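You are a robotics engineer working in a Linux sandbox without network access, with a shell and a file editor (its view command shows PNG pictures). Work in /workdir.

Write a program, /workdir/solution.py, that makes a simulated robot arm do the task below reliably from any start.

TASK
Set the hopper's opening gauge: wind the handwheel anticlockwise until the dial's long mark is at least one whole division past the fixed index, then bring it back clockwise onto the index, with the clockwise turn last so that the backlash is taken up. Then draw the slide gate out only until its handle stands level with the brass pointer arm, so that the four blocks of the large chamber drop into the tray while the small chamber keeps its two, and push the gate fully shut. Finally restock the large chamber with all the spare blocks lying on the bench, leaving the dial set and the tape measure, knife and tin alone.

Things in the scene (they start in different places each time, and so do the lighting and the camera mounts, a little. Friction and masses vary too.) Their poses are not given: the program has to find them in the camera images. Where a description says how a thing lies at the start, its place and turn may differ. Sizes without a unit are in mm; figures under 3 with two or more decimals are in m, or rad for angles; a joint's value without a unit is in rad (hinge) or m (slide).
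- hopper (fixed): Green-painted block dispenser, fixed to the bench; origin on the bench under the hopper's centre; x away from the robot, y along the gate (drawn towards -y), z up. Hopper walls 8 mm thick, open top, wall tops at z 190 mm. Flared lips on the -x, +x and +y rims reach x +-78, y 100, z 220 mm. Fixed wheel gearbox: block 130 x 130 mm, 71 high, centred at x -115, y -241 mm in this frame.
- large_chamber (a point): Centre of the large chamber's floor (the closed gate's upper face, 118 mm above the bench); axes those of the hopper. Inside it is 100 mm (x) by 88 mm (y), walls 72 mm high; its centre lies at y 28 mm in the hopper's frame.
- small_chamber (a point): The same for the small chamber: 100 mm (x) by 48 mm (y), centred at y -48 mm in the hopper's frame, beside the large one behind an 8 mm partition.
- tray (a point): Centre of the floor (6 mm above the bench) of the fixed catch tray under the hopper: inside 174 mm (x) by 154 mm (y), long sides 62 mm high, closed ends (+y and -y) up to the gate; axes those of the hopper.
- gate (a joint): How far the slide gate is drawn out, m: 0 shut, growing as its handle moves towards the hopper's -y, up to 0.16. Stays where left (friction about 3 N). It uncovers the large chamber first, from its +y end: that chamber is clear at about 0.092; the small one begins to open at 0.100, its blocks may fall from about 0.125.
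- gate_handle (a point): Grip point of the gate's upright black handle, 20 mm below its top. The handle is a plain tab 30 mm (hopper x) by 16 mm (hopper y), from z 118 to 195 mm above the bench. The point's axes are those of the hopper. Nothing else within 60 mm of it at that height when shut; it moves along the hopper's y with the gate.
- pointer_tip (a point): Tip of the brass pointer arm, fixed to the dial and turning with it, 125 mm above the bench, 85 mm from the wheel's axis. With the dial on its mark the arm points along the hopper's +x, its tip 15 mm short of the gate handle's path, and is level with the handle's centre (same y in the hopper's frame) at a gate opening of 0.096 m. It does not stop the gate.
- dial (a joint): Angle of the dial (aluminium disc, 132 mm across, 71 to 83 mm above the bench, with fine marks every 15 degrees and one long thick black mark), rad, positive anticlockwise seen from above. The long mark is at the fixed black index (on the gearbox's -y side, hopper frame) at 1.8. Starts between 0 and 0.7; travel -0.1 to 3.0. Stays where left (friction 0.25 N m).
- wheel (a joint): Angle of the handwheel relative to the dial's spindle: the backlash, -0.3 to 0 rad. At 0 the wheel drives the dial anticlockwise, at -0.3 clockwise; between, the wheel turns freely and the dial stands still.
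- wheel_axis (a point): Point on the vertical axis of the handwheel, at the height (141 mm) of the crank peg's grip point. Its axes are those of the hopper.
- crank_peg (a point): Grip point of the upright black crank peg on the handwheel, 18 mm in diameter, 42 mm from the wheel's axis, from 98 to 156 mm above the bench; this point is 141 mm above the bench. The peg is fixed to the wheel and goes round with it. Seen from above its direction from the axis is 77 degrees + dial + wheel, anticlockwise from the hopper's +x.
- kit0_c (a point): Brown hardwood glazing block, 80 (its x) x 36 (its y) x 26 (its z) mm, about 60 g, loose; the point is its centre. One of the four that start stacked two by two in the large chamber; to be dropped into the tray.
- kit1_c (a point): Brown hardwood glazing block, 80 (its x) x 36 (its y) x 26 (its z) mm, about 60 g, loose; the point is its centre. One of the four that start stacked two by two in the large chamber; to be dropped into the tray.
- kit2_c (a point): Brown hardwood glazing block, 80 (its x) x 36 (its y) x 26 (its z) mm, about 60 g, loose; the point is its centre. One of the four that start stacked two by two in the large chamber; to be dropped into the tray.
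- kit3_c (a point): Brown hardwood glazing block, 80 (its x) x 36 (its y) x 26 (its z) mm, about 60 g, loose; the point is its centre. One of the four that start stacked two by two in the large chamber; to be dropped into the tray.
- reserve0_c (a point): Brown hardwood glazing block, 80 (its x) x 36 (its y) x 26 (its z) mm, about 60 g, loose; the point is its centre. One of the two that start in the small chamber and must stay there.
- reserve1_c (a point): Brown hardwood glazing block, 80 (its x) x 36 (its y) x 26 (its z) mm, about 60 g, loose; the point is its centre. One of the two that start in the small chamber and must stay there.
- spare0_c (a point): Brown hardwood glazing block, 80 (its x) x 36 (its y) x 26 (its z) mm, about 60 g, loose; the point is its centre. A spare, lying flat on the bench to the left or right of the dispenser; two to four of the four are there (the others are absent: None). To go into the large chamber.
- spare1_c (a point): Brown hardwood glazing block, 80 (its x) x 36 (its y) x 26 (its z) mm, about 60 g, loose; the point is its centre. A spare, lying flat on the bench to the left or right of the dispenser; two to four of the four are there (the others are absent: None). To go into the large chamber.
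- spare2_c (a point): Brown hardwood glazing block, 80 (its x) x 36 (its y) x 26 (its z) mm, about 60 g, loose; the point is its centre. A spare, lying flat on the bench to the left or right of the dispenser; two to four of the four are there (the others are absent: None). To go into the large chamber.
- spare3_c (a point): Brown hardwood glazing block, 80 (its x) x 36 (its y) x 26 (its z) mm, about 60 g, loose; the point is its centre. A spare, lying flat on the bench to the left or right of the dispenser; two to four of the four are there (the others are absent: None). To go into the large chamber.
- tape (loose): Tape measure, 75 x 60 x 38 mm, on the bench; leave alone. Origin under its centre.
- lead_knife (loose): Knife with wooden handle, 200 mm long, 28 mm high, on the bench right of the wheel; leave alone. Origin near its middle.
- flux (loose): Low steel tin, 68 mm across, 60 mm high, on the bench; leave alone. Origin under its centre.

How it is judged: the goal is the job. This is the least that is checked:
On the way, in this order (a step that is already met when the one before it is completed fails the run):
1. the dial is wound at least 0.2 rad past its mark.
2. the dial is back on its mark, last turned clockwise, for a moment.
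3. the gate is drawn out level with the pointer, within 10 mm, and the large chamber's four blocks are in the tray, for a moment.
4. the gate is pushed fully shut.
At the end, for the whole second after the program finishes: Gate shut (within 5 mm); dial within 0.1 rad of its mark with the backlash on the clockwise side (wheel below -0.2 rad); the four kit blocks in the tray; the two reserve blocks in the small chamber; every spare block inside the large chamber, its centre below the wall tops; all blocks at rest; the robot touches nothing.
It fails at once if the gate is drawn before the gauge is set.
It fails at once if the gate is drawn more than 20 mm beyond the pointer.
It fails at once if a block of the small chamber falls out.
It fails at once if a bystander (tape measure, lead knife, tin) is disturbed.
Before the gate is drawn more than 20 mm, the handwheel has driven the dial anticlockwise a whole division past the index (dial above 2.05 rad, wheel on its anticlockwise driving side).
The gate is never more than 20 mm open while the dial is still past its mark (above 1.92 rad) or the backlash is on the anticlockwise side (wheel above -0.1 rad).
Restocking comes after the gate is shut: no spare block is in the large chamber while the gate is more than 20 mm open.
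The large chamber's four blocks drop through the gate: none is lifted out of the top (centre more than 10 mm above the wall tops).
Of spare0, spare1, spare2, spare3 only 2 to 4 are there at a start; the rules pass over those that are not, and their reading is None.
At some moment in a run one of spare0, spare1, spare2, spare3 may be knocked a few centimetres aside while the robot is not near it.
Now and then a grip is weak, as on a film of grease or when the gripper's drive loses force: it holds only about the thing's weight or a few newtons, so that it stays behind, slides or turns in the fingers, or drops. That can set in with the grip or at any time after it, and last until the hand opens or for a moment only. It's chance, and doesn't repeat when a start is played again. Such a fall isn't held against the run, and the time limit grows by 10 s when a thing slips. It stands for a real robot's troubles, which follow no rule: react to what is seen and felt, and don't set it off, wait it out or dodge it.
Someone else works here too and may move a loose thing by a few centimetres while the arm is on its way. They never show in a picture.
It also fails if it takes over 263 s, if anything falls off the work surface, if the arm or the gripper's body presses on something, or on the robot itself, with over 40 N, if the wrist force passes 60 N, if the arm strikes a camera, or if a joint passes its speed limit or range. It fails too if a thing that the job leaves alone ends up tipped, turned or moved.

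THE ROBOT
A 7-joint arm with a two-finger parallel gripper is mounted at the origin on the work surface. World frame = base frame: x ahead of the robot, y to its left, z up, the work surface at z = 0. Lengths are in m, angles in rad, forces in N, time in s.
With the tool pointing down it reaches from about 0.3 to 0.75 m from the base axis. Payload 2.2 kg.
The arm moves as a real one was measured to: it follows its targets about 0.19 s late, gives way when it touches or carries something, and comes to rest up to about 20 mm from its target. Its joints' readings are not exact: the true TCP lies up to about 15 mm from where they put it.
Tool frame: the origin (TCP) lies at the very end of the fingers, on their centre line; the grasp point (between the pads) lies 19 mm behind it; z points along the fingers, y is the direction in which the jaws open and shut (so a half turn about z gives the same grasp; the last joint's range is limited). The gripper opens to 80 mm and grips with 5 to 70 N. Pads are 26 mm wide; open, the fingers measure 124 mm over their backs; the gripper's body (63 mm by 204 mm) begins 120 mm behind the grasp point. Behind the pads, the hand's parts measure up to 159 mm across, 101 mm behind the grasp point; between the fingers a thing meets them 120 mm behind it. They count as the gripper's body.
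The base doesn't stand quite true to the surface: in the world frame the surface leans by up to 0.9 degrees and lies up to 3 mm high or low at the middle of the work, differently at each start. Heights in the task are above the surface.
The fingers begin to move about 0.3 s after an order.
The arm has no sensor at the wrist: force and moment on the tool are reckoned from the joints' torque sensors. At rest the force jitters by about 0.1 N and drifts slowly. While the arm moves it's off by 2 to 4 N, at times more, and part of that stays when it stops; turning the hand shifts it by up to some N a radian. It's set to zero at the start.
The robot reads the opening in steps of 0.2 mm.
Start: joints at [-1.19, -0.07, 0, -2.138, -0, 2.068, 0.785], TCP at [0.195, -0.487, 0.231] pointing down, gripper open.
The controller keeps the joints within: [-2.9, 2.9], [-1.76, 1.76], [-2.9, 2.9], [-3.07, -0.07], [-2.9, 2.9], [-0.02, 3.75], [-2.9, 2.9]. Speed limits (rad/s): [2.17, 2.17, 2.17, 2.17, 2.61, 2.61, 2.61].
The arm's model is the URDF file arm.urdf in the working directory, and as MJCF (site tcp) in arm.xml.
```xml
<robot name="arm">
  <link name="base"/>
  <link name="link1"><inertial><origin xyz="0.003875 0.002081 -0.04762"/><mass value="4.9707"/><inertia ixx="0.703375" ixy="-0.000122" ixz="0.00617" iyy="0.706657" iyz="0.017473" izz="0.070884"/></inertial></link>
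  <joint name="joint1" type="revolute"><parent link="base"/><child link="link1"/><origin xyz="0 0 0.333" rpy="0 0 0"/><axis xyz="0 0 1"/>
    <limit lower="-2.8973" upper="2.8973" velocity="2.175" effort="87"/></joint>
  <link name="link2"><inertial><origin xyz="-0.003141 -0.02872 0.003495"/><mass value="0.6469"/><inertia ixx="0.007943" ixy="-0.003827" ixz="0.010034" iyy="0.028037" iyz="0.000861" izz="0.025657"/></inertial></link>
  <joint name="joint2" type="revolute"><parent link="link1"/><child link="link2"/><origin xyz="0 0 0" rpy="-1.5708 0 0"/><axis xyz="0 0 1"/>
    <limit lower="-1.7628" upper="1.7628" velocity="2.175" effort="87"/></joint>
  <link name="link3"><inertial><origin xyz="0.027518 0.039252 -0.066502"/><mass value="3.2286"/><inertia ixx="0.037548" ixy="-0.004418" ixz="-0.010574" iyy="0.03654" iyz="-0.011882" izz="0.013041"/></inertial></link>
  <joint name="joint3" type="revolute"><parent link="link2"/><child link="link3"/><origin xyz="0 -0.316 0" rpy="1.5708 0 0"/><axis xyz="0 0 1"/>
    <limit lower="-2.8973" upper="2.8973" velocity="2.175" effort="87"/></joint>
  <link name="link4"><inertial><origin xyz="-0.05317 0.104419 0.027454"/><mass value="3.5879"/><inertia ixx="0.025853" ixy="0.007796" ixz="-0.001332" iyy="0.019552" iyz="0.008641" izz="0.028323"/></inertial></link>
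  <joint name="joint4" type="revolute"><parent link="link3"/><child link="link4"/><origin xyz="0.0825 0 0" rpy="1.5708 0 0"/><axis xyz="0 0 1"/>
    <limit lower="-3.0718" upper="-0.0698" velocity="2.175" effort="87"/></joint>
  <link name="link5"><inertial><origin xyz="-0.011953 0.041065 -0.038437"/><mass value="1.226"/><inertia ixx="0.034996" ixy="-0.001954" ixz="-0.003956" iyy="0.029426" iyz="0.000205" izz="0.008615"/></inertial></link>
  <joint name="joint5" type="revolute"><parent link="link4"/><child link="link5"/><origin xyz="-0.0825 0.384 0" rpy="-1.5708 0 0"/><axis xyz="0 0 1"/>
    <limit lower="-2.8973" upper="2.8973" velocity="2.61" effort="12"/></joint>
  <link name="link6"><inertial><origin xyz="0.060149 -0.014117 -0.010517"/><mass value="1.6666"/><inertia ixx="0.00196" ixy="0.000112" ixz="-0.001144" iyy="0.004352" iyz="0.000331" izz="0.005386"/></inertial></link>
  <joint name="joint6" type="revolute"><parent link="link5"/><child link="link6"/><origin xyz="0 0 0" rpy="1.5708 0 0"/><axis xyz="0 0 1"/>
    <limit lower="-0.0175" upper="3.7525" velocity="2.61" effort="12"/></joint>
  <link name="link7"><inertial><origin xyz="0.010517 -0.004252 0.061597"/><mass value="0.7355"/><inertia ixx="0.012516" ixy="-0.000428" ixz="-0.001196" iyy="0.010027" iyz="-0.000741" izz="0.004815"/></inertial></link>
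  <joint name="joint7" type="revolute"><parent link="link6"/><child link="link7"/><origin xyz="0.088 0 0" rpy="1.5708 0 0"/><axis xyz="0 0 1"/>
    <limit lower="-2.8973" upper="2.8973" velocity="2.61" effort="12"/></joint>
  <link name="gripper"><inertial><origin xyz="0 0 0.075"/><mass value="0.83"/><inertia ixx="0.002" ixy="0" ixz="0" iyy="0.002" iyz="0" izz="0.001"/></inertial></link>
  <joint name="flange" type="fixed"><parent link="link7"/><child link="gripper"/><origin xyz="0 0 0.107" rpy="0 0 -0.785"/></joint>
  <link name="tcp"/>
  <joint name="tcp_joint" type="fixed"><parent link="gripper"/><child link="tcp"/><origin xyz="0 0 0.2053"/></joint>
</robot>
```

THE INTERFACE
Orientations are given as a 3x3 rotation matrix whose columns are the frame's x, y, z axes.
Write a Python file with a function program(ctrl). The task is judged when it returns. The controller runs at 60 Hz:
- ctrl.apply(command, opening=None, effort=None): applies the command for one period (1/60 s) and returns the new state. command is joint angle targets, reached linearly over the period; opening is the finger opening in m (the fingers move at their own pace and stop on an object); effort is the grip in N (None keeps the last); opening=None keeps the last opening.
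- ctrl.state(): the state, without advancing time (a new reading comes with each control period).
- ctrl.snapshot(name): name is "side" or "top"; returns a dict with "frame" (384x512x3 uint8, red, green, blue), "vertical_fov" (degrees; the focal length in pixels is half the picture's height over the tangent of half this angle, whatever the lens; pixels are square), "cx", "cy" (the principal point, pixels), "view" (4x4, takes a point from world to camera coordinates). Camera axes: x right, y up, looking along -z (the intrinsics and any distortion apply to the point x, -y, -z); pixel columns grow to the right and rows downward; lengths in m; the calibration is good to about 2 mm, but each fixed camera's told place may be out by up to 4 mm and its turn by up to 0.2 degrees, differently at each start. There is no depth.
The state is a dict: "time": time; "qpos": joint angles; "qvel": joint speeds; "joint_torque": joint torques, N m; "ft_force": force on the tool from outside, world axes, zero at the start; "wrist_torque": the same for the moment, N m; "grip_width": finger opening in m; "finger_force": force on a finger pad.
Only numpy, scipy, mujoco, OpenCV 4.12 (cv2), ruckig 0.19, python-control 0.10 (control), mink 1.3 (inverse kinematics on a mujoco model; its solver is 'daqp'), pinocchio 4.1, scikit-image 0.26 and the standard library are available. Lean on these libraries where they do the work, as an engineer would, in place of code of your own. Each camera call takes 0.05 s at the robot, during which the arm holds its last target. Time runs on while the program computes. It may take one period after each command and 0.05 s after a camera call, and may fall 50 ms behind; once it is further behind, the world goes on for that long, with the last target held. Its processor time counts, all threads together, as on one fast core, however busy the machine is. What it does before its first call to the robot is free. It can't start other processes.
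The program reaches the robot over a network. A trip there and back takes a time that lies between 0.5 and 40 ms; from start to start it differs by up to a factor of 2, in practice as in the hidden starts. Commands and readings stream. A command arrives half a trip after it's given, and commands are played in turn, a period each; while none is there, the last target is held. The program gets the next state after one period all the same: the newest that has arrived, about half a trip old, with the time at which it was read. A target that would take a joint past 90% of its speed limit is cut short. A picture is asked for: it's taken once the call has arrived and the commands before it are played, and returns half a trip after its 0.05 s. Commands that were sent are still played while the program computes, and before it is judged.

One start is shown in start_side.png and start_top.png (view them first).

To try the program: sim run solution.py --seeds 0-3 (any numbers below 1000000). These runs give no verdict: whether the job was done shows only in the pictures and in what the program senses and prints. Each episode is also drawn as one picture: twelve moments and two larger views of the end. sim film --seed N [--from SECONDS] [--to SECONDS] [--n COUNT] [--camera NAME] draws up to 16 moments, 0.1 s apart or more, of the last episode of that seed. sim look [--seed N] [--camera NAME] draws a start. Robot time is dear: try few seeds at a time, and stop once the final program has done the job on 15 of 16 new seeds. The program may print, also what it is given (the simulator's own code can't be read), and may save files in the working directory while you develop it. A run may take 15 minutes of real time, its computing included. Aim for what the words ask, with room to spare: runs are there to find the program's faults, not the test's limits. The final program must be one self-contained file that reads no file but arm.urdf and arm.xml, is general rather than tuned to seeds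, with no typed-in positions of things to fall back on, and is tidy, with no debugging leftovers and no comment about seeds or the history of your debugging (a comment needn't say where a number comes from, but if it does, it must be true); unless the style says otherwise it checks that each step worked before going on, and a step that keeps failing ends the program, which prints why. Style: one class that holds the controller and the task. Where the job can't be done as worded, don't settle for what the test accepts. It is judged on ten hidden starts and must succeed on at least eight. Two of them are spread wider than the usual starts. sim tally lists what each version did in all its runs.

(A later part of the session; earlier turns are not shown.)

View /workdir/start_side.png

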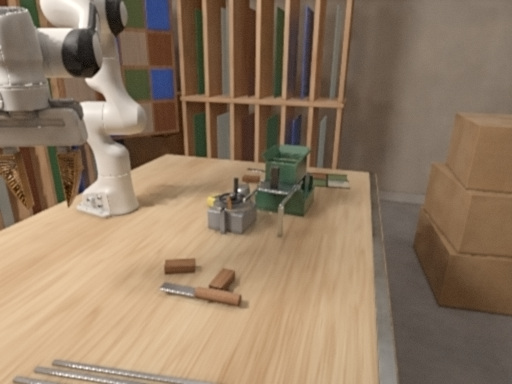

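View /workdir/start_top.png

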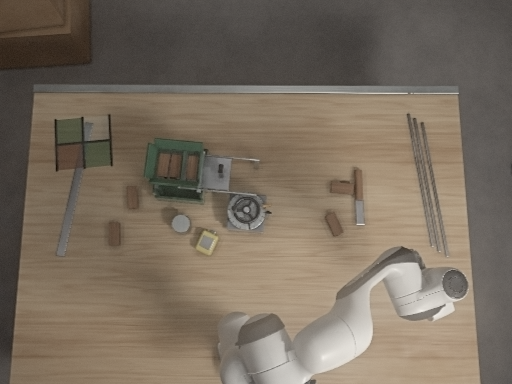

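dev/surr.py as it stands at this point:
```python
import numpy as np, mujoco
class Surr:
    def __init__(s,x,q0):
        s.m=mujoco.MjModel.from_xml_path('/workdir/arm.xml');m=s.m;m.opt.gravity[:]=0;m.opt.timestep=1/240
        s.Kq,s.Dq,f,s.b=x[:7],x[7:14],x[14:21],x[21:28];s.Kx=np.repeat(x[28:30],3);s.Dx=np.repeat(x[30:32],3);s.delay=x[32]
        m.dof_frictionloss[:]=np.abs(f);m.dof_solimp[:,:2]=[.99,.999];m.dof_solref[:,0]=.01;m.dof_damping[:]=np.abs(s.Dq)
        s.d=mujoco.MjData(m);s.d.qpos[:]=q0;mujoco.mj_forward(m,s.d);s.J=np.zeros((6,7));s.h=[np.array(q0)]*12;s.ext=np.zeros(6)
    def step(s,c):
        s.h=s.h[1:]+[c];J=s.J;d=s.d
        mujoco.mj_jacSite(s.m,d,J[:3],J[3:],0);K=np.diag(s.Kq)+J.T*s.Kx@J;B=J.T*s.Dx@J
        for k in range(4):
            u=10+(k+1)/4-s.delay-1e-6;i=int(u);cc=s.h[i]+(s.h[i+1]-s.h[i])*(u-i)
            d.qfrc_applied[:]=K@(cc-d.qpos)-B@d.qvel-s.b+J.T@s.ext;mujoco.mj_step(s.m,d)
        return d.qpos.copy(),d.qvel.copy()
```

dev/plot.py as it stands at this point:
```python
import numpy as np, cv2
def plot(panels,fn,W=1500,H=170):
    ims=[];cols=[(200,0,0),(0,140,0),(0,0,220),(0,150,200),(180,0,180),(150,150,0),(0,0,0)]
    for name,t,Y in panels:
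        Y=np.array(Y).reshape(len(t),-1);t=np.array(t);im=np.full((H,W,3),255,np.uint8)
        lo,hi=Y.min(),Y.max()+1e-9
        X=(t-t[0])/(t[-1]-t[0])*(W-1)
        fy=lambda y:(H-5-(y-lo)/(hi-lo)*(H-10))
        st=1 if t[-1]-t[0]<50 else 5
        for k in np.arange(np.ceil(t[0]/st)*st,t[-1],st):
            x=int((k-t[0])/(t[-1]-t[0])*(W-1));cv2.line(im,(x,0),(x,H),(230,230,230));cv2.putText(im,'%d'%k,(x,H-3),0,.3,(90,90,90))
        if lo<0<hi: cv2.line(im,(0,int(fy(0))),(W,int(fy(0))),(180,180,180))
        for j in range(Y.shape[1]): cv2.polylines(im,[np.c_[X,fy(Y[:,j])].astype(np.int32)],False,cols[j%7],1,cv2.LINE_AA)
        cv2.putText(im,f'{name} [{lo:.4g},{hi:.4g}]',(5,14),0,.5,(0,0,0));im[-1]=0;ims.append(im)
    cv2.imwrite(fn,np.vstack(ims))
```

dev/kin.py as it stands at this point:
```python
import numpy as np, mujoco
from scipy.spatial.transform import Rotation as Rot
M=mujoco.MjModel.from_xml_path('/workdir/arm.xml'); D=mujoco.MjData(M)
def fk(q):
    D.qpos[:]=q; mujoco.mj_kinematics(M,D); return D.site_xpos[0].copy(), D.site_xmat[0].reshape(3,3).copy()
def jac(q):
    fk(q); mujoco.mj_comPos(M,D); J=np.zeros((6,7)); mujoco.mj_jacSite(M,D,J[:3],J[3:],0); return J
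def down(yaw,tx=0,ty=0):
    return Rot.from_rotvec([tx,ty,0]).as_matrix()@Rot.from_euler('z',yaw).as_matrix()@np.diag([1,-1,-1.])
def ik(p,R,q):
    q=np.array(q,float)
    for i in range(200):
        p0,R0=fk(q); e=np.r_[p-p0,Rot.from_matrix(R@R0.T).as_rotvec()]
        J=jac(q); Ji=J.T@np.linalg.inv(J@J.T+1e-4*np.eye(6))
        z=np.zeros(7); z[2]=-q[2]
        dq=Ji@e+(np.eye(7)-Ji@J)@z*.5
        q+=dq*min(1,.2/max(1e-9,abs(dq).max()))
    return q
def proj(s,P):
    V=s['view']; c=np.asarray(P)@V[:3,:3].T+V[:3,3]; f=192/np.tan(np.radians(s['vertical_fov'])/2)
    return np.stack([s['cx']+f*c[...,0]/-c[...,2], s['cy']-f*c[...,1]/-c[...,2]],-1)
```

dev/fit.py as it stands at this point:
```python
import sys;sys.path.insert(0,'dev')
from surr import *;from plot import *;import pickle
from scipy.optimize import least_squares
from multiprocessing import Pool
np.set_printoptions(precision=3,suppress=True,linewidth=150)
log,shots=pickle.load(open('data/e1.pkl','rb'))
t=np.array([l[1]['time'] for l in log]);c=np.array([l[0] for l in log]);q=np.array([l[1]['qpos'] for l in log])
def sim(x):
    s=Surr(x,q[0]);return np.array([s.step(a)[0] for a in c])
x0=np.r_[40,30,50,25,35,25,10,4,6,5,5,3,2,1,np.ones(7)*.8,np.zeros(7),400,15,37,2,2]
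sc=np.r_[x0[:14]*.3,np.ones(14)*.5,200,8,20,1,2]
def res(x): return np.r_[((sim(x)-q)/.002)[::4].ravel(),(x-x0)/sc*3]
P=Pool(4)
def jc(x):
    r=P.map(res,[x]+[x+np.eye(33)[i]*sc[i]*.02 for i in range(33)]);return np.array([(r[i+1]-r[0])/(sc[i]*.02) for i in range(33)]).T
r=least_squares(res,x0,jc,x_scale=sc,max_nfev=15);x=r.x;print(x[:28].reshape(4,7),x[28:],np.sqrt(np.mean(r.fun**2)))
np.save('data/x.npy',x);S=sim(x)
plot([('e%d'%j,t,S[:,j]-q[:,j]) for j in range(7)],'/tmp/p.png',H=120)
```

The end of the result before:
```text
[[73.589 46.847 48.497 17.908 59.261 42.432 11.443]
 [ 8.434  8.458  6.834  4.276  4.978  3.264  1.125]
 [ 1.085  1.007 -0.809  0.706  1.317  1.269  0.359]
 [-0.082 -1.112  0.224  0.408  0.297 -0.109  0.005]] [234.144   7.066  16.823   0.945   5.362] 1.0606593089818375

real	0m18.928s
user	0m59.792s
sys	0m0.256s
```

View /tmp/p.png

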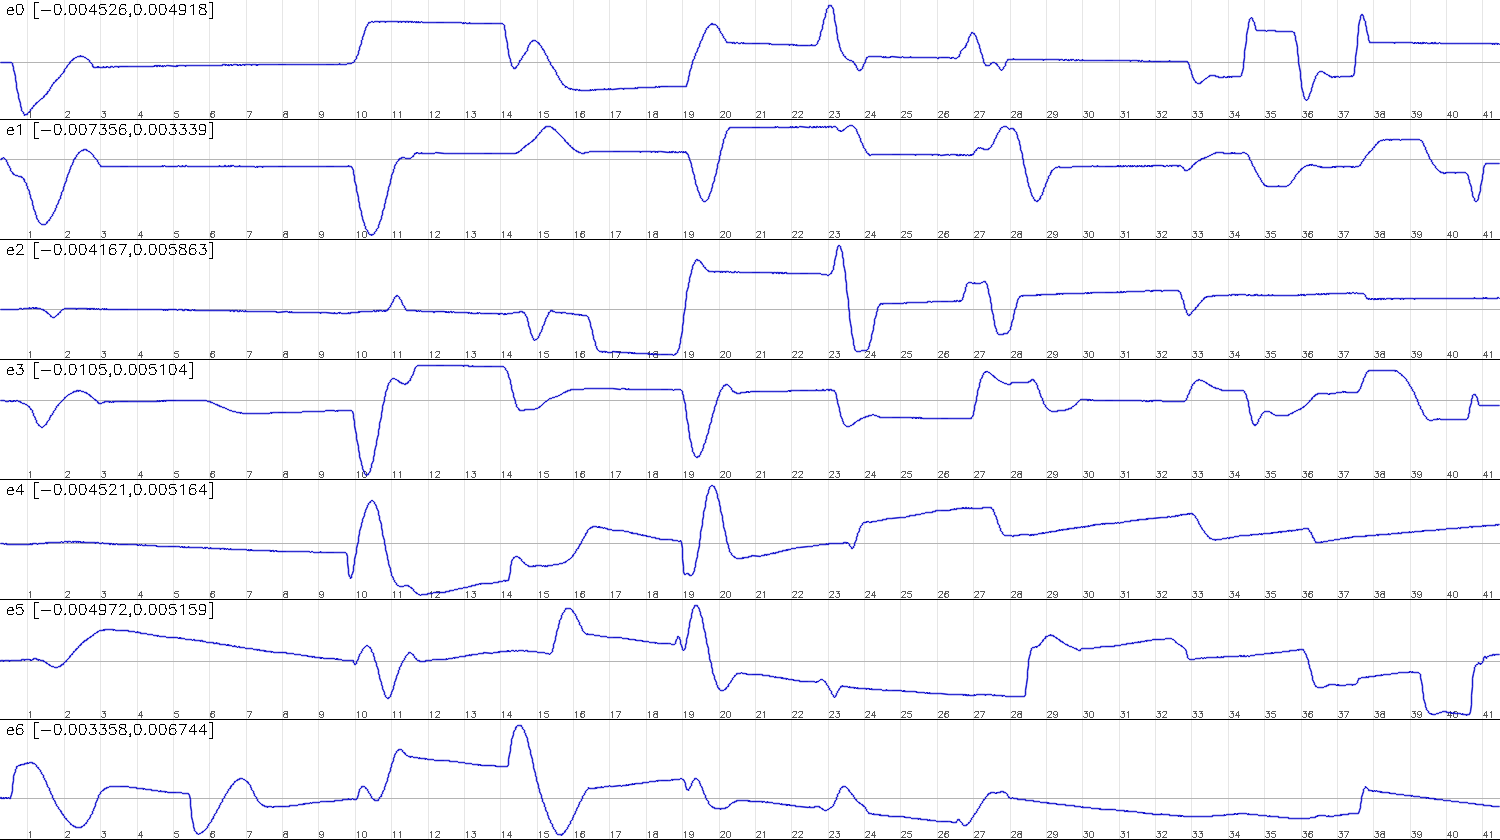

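```bash
cd /workdir; cat > dev/tune.py <<'E'
import sys;sys.path.insert(0,'dev')
from surr import *;from plot import *;from kin import *
from multiprocessing import Pool
np.set_printoptions(precision=3,suppress=True,linewidth=150)
x0=np.load('data/x.npy');x0[14:21]=abs(x0[14:21])
q=ik(np.array([.45,-.3,.2]),down(0),[-.5,0,0,-2,0,2,.8]);R=[q];yaw=0;p=np.array([.45,-.3,.2]);ends=[]
for p1,y1,T in [((.5,-.35,.08),.5,1.5),((.5,-.35,.01),.5,1.5),((.5,-.35,.3),.5,1.3),((.6,.1,.26),0,1.8),((.6,.1,.18),0,1.2),((.603,.096,.18),0,.4),((.6,.1,.3),0,.8),((.4,.35,.25),-1,1.5),((.42,.3,.08),-1,1.3),((.42,.3,.01),-1,1.5)]:
    p1=np.array(p1);n=int(T*60)
    for i in range(1,n+1):
        u=i/n;u=10*u**3-15*u**4+6*u**5;q=ik(p+(p1-p)*u,down(yaw+(y1-yaw)*u),q);R.append(q)
    R+= [q]*45;p=p1;yaw=y1;ends.append(len(R)-1)
R=np.array(R+[q]*10);V=np.gradient(R,axis=0)*60;A=np.gradient(V,axis=0)*60
Js=np.array([jac(a) for a in R]);Ms=[]
for a in R:
    D.qpos[:]=a;mujoco.mj_forward(M,D);m=np.zeros((7,7))
    for j in range(7):
        o=np.zeros(7);mujoco.mj_mulM(M,D,o,np.eye(7)[j]);m[j]=o
    Ms.append(m)
Ki=[np.linalg.inv(np.diag(x0[:7])+J.T*np.repeat(x0[28:30],3)@J) for J in Js];B=[np.diag(x0[7:14])+J.T*np.repeat(x0[30:32],3)@J for J in Js]
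def run(par,seed,full=False):
    kp,ki,lam,eps,fr,kd=par
    g=np.random.default_rng(seed);x=x0.copy();x[:14]*=1+.07*g.normal(size=14);x[14:21]*=1+.2*g.normal(size=7);x[21:28]+=g.normal(size=7)*[.2,.5,.2,.3,.1,.1,.03];x[32]+=g.uniform(-1,1)
    s=Surr(x,R[0]);q=R[0];v=np.zeros(7);I=np.zeros(7);z=np.zeros(7);E=[];d=5
    for k in range(len(R)-10):
        e=R[max(k-1,0)]-q;n=k+d
        z=np.clip(z+(V[n]+lam*e)/60/eps,-1,1);I+=ki*e/60
        c=R[n]+Ki[n]@(B[n]@V[n]+Ms[n]@A[n]+fr*x0[14:21]*z+x0[21:28])+kp*e+I+kd*(V[max(k-1,0)]-v)
        q,v=s.step(c);E.append(Js[k][:3]@(R[k]-q))
    E=np.array(E)*1000
    if full:return E
    n=np.linalg.norm(E,axis=1);return np.sqrt(np.mean(n[100:]**2)),np.sqrt(np.mean([n[i-30:i]**2 for i in ends])),n[100:].max()
def ev(par): return np.mean([run(par,s) for s in range(5)],0)
if __name__=='__main__':
    g=np.random.default_rng(0);P=Pool(4)
    ps=[(g.uniform(0,1.3),g.uniform(1,6),g.uniform(0,8),10**g.uniform(-3.5,-2.3),g.uniform(.5,1),g.uniform(0,.12)) for i in range(200)]
    r=np.array(P.map(ev,ps));o=np.argsort(r[:,0]+r[:,1])
    for i in o[:12]:print(np.array(ps[i])*[1,1,1,1000,1,1],r[i])
    plot([('e',np.arange(len(R)-10)/60,run(ps[o[0]],s,True)) for s in range(5)],'/tmp/p.png')
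E
time OMP_NUM_THREADS=1 python dev/tune.py
```

View /tmp/p.png

```text
[1.155 2.129 0.996 0.701 0.793 0.066] [1.077 0.625 3.321]
[0.751 4.011 7.699 0.386 0.75  0.089] [1.161 0.546 3.548]
[1.141 3.521 3.033 0.643 0.653 0.067] [1.153 0.599 3.433]
[0.932 4.23  4.891 0.388 0.623 0.069] [1.205 0.592 3.911]
[0.469 3.885 4.223 0.844 0.819 0.081] [1.265 0.608 3.644]
[1.182 2.481 3.432 1.517 0.677 0.055] [1.22  0.66  3.726]
[0.687 2.133 6.22  0.506 0.789 0.064] [1.219 0.667 3.631]
[1.235 1.153 0.529 0.341 0.833 0.026] [1.159 0.73  3.65 ]
[0.965 3.656 6.557 1.505 0.561 0.077] [1.29  0.612 3.909]
[0.754 1.956 7.804 0.426 0.726 0.047] [1.26  0.654 3.976]
[0.876 2.59  5.687 1.128 0.754 0.095] [1.246 0.702 3.76 ]
[1.227 1.634 6.918 0.373 0.69  0.052] [1.21  0.74  3.687]

real	0m44.655s
user	2m13.939s
sys	0m0.213s
```

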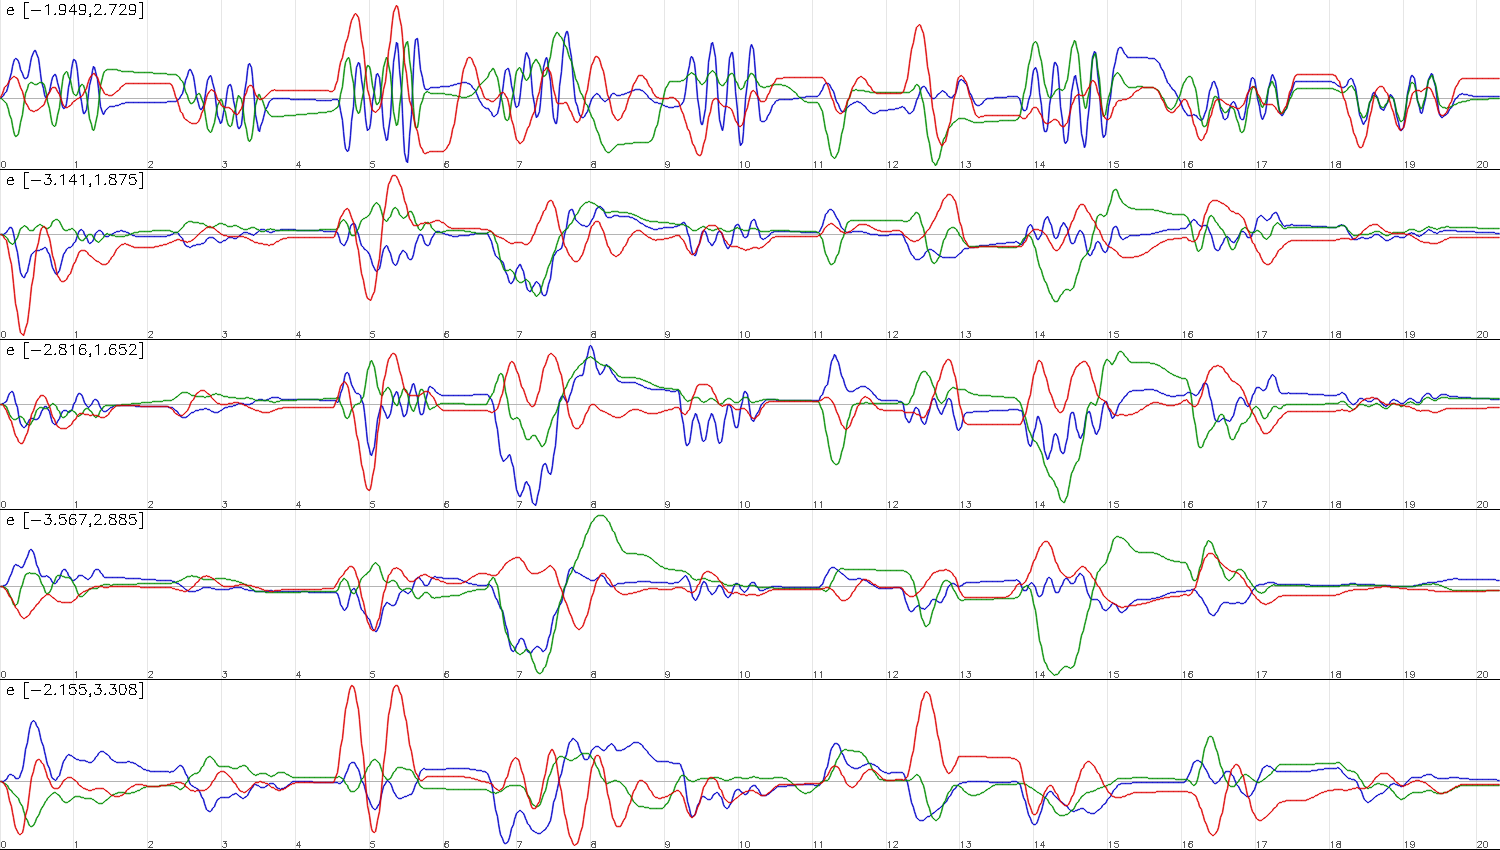

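```bash
cd /workdir; cp dev/head.py dev/e2.py; cat >> dev/e2.py <<'E'
x0=np.array([73.6,46.8,48.5,17.9,59.3,42.4,11.4,8.43,8.46,6.83,4.28,4.98,3.26,1.13,1.08,1.0,.81,.71,1.32,1.27,.36,0,-1.1,.2,.4,.3,-.1,0,234,7.07,16.8,.95])
def program(ctrl):
    import time
    log=[];shots=[]
    s=ctrl.state();q=s['qpos'].copy();I=np.zeros(7);z=np.zeros(7);hist=[q]*7;vp=np.zeros(7)
    def ap(r,o=None):
        nonlocal s,I,z,hist,vp
        hist=hist[1:]+[r];v=(r-hist[-2])*60;a=(v-vp)*60;vp=v
        e=hist[0]-s['qpos'];J=jac(r);mujoco.mj_forward(M,D);Ma=np.zeros(7);mujoco.mj_mulM(M,D,Ma,a)
        K=np.diag(x0[:7])+J.T*np.repeat(x0[28:30],3)@J;B=np.diag(x0[7:14])+J.T*np.repeat(x0[30:32],3)@J
        z=np.clip(z+(v+4*e)/60/.0006,-1,1);I=I+3*e/60
        c=r+np.linalg.solve(K,B@v+Ma+.75*x0[14:21]*z+x0[21:28])+.7*e+I+.04*((hist[1]-hist[0])*60-s['qvel'])
        s=ctrl.apply(c,o,20); log.append((c.copy(),s,hist[1]))
    def go(q1,T,hold=.5,o=None):
        nonlocal q
        T=max(T,abs(q1-q).max()*1.875/1.5);n=int(T*60)
        for i in range(1,n+1):
            u=i/n; ap(q+(q1-q)*(10*u**3-15*u**4+6*u**5),o)
        q=q1
        for i in range(int(hold*60)): ap(q,o)
    def shot():
        im={n:[ctrl.snapshot(n) for _ in range(2)] for n in('top','side')};shots.append((ctrl.state(),im))
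    shot();h=np.pi/2
    for p,R,o in [((.4,-.55,.15),down(0),.08),((.5,-.55,.12),down(h+.4),.08),((.5,-.55,.12),down(h+.4),.04),((.55,-.5,.12),down(.4),0.04),((.55,-.5,.15),down(0,0,-.7),.06),((.35,-.4,.15),down(0,0,-.7),.06),((.35,-.4,.15),down(-h,-.7,0),.06),((.3,-.4,.12),down(-h+.4),.06),((.45,-.2,.3),down(0,0,-.7),.06),((.7,-.1,.3),down(0,0,-.7),.06),((.7,0,.3),down(-h+.2),.06),((.45,0,.28),down(0,0,-.7),.06),((.35,.1,.28),down(0,0,-1),.06),((.4,.3,.28),down(0,0,-.7),.06),((.6,.4,.28),down(0,0,-.7),.06),((.4,.5,.15),down(0,0,-.7),.06),((.35,.5,.12),down(h,.7,0),.06),((.3,.35,.12),down(h+.2),.06),((.3,.1,.12),down(h+.2),.06),((.33,-.15,.14),down(h+.2),.06)]:
        q1=ik(np.array(p),R,q)
        go(q1,max(1,np.linalg.norm(fk(q)[0]-p)*5),o=o); shot()
    pickle.dump((log,shots),open('data/e2.pkl','wb'))
E
sim run dev/e2.py --seeds 2; mv data/e2.pkl data/e2_2.pkl;  cat > /tmp/a.py <<'E'
import sys;sys.path.insert(0,'dev')
from kin import *;from plot import *;import pickle
log,shots=pickle.load(open('data/e2_2.pkl','rb'))
t=np.array([l[1]['time'] for l in log]);c=np.array([l[2] for l in log]);q=np.array([l[1]['qpos'] for l in log]);v=np.array([l[1]['qvel'] for l in log])
F=np.array([l[1]['ft_force'] for l in log]);w=np.array([l[1]['grip_width'] for l in log])
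e=np.array([fk(a)[0]-fk(b)[0] for a,b in zip(c,q)])
plot([('e%d'%j,t,(c-q)[:,j]) for j in range(7)]+[('ecart',t,e.clip(-.005,.005)),('F',t,F)],'/tmp/p.png',H=130)
tiles=[]
for s,im in shots[1:]:
    p,R=fk(s['qpos'])
    for n in('side','top'):
        a=np.mean([x['frame'] for x in im[n]],0)[:,:,::-1].astype('uint8');u=proj(im[n][0],p);c0=proj(im[n][0],p-R[:,2]*.05)
        k=3 if n=='top' else 2;A=np.array([[k,0,110-k*c0[0]],[0,k,110-k*c0[1]]]);b=cv2.warpAffine(a,A,(220,220),flags=cv2.INTER_CUBIC)
        cv2.circle(b,tuple((A@np.r_[u,1]).astype(int)),2,(0,0,255),-1);tiles.append(b)
cv2.imwrite('/tmp/h.png',np.vstack([np.hstack(tiles[i*8:i*8+8]) for i in range(5)]))
E
python /tmp/a.py
```

View /tmp/p.png

View /tmp/h.png

```text
seed 2: ran (51.27 s, 0.16 s of it while the program computed)
  peaks (forces smoothed over 0.04 s; joint_speed as a share of its limit): {'wrist_N': 3.79, 'joint_speed': 0.58}
seed 2 drawn, picture: /workdir/pics/film_22_2.png
1 run
```

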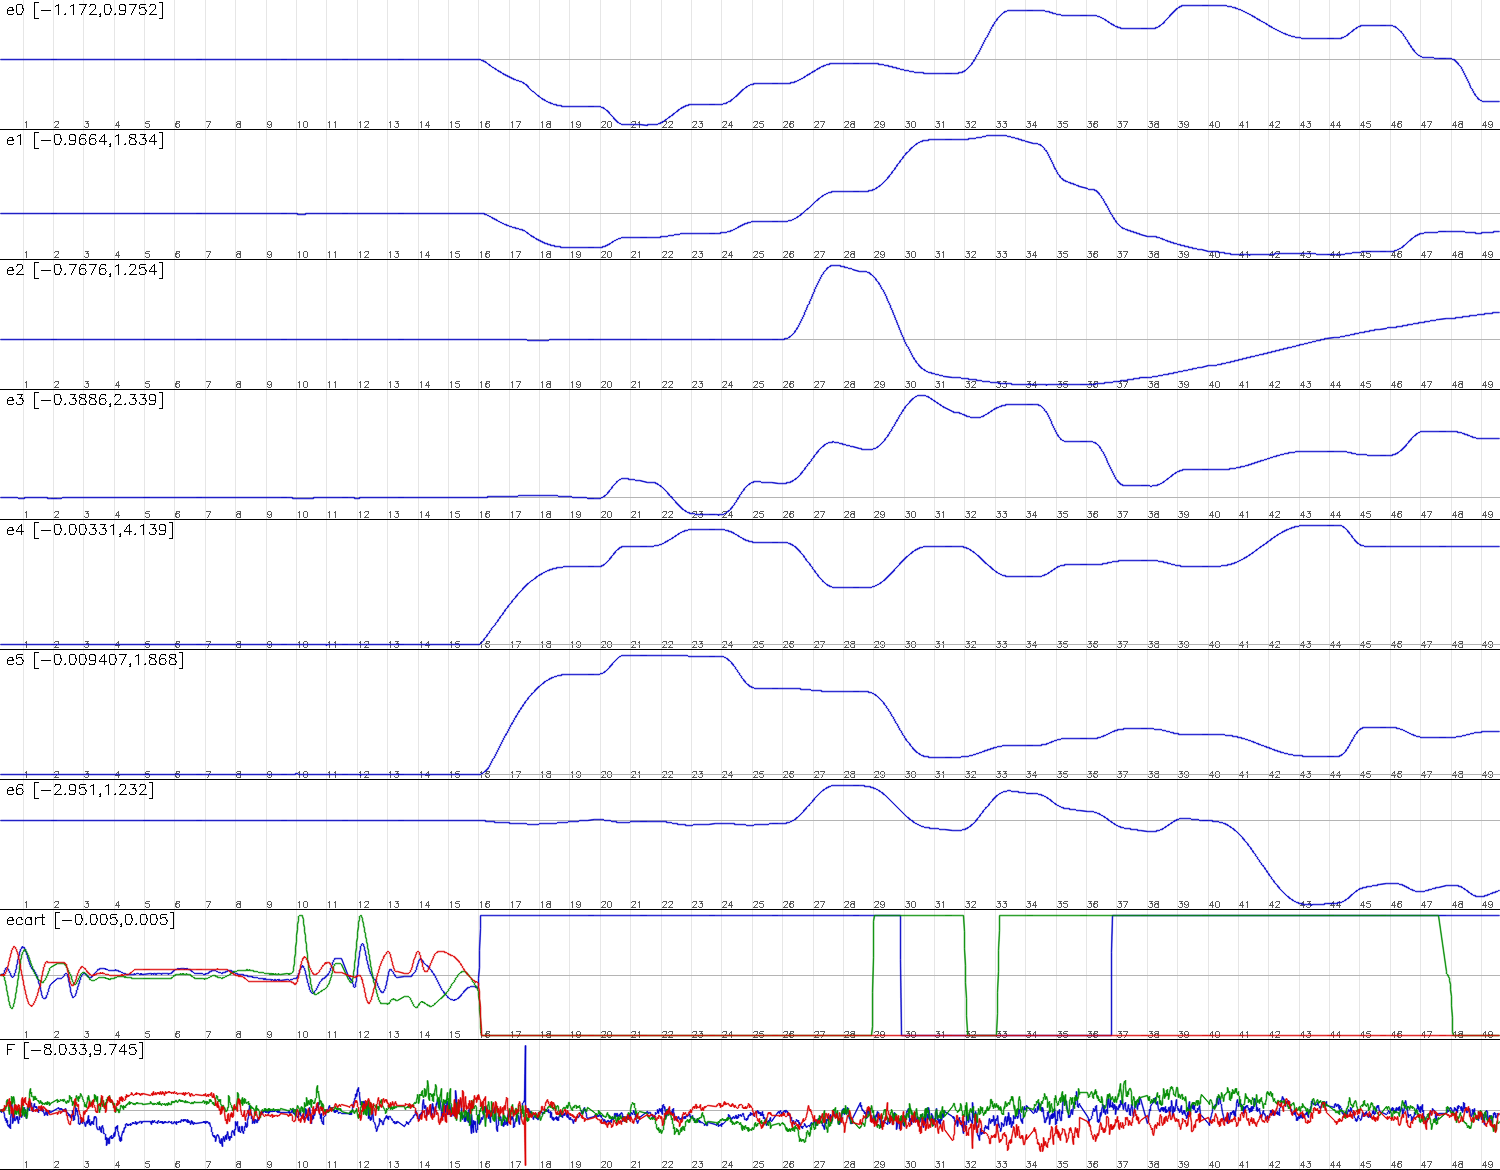

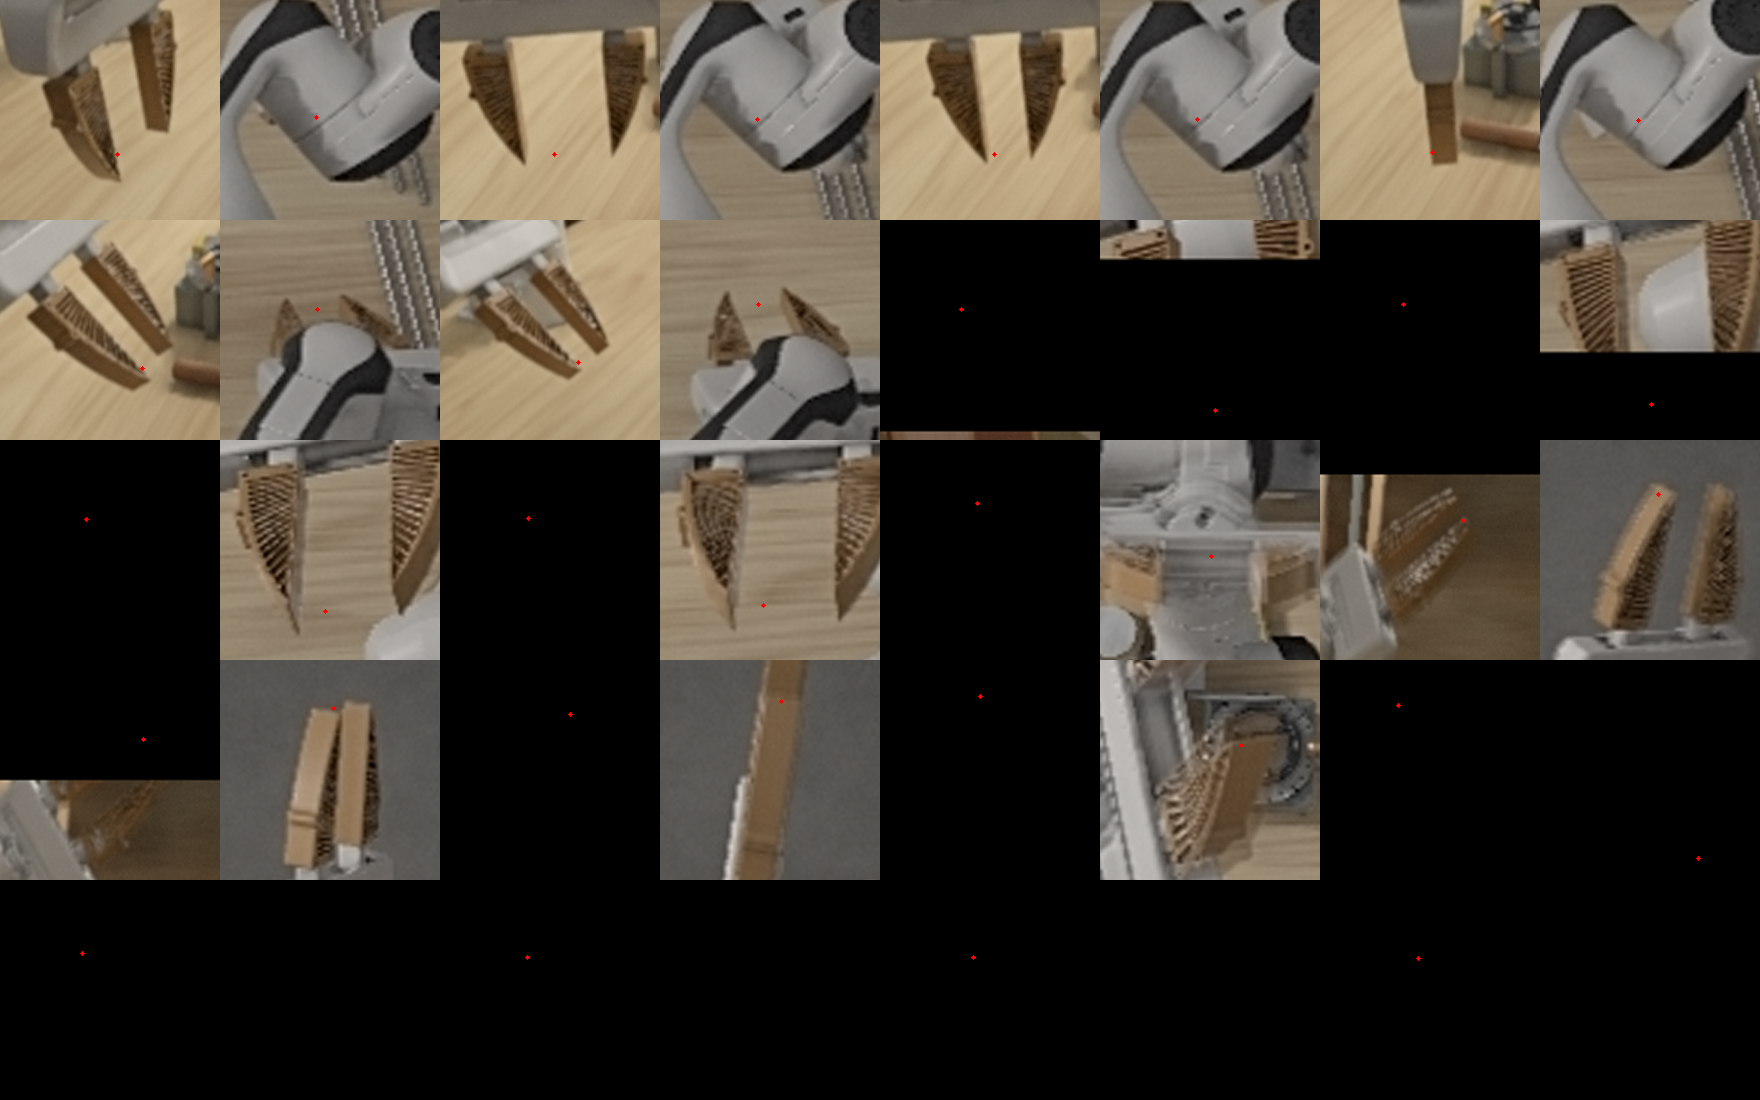

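```bash
cd /workdir; cat > /tmp/a.py <<'E'
import sys;sys.path.insert(0,'dev')
from kin import *;import pickle,cv2
T=[];S=[]
for s in [0,1,2,4,7,8,11,13]:
    d=pickle.load(open(f'data/s{s}.pkl','rb'))
    a=np.mean([x['frame'] for x in d['top']],0)[:,:,::-1].astype('uint8');f=a.astype(float)
    m=((f[...,1]-f[...,2])>12).astype('uint8');n,l,st,ce=cv2.connectedComponentsWithStats(m);c=ce[1+st[1:,4].argmax()]
    k=5;A=np.array([[k,0,200-k*c[0]],[0,k,140-k*c[1]]]);T.append(cv2.warpAffine(a,A,(760,480),flags=cv2.INTER_CUBIC))
    a=np.mean([x['frame'] for x in d['side']],0)[:,:,::-1].astype('uint8');f=a.astype(float)
    m=((f[...,1]-f[...,2])>12).astype('uint8');m[:140]=0;n,l,st,ce=cv2.connectedComponentsWithStats(m);c=ce[1+st[1:,4].argmax()]
    k=5;A=np.array([[k,0,520-k*c[0]],[0,k,220-k*c[1]]]);S.append(cv2.warpAffine(a,A,(760,560),flags=cv2.INTER_CUBIC))
cv2.imwrite('/tmp/top.png',np.vstack([np.hstack(T[i*2:i*2+2]) for i in range(4)]))
cv2.imwrite('/tmp/side.png',np.vstack([np.hstack(S[i*2:i*2+2]) for i in range(3)]))
E
python /tmp/a.py
```

View /tmp/top.png

View /tmp/side.png

```text
Traceback (most recent call last):
  File "/tmp/a.py", line 10, in <module>
    m=((f[...,1]-f[...,2])>12).astype('uint8');m[:140]=0;n,l,st,ce=cv2.connectedComponentsWithStats(m);c=ce[1+st[1:,4].argmax()]
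                                                                                                              ~~~~~~~~~~~~~~~^^
ValueError: attempt to get argmax of an empty sequence
```

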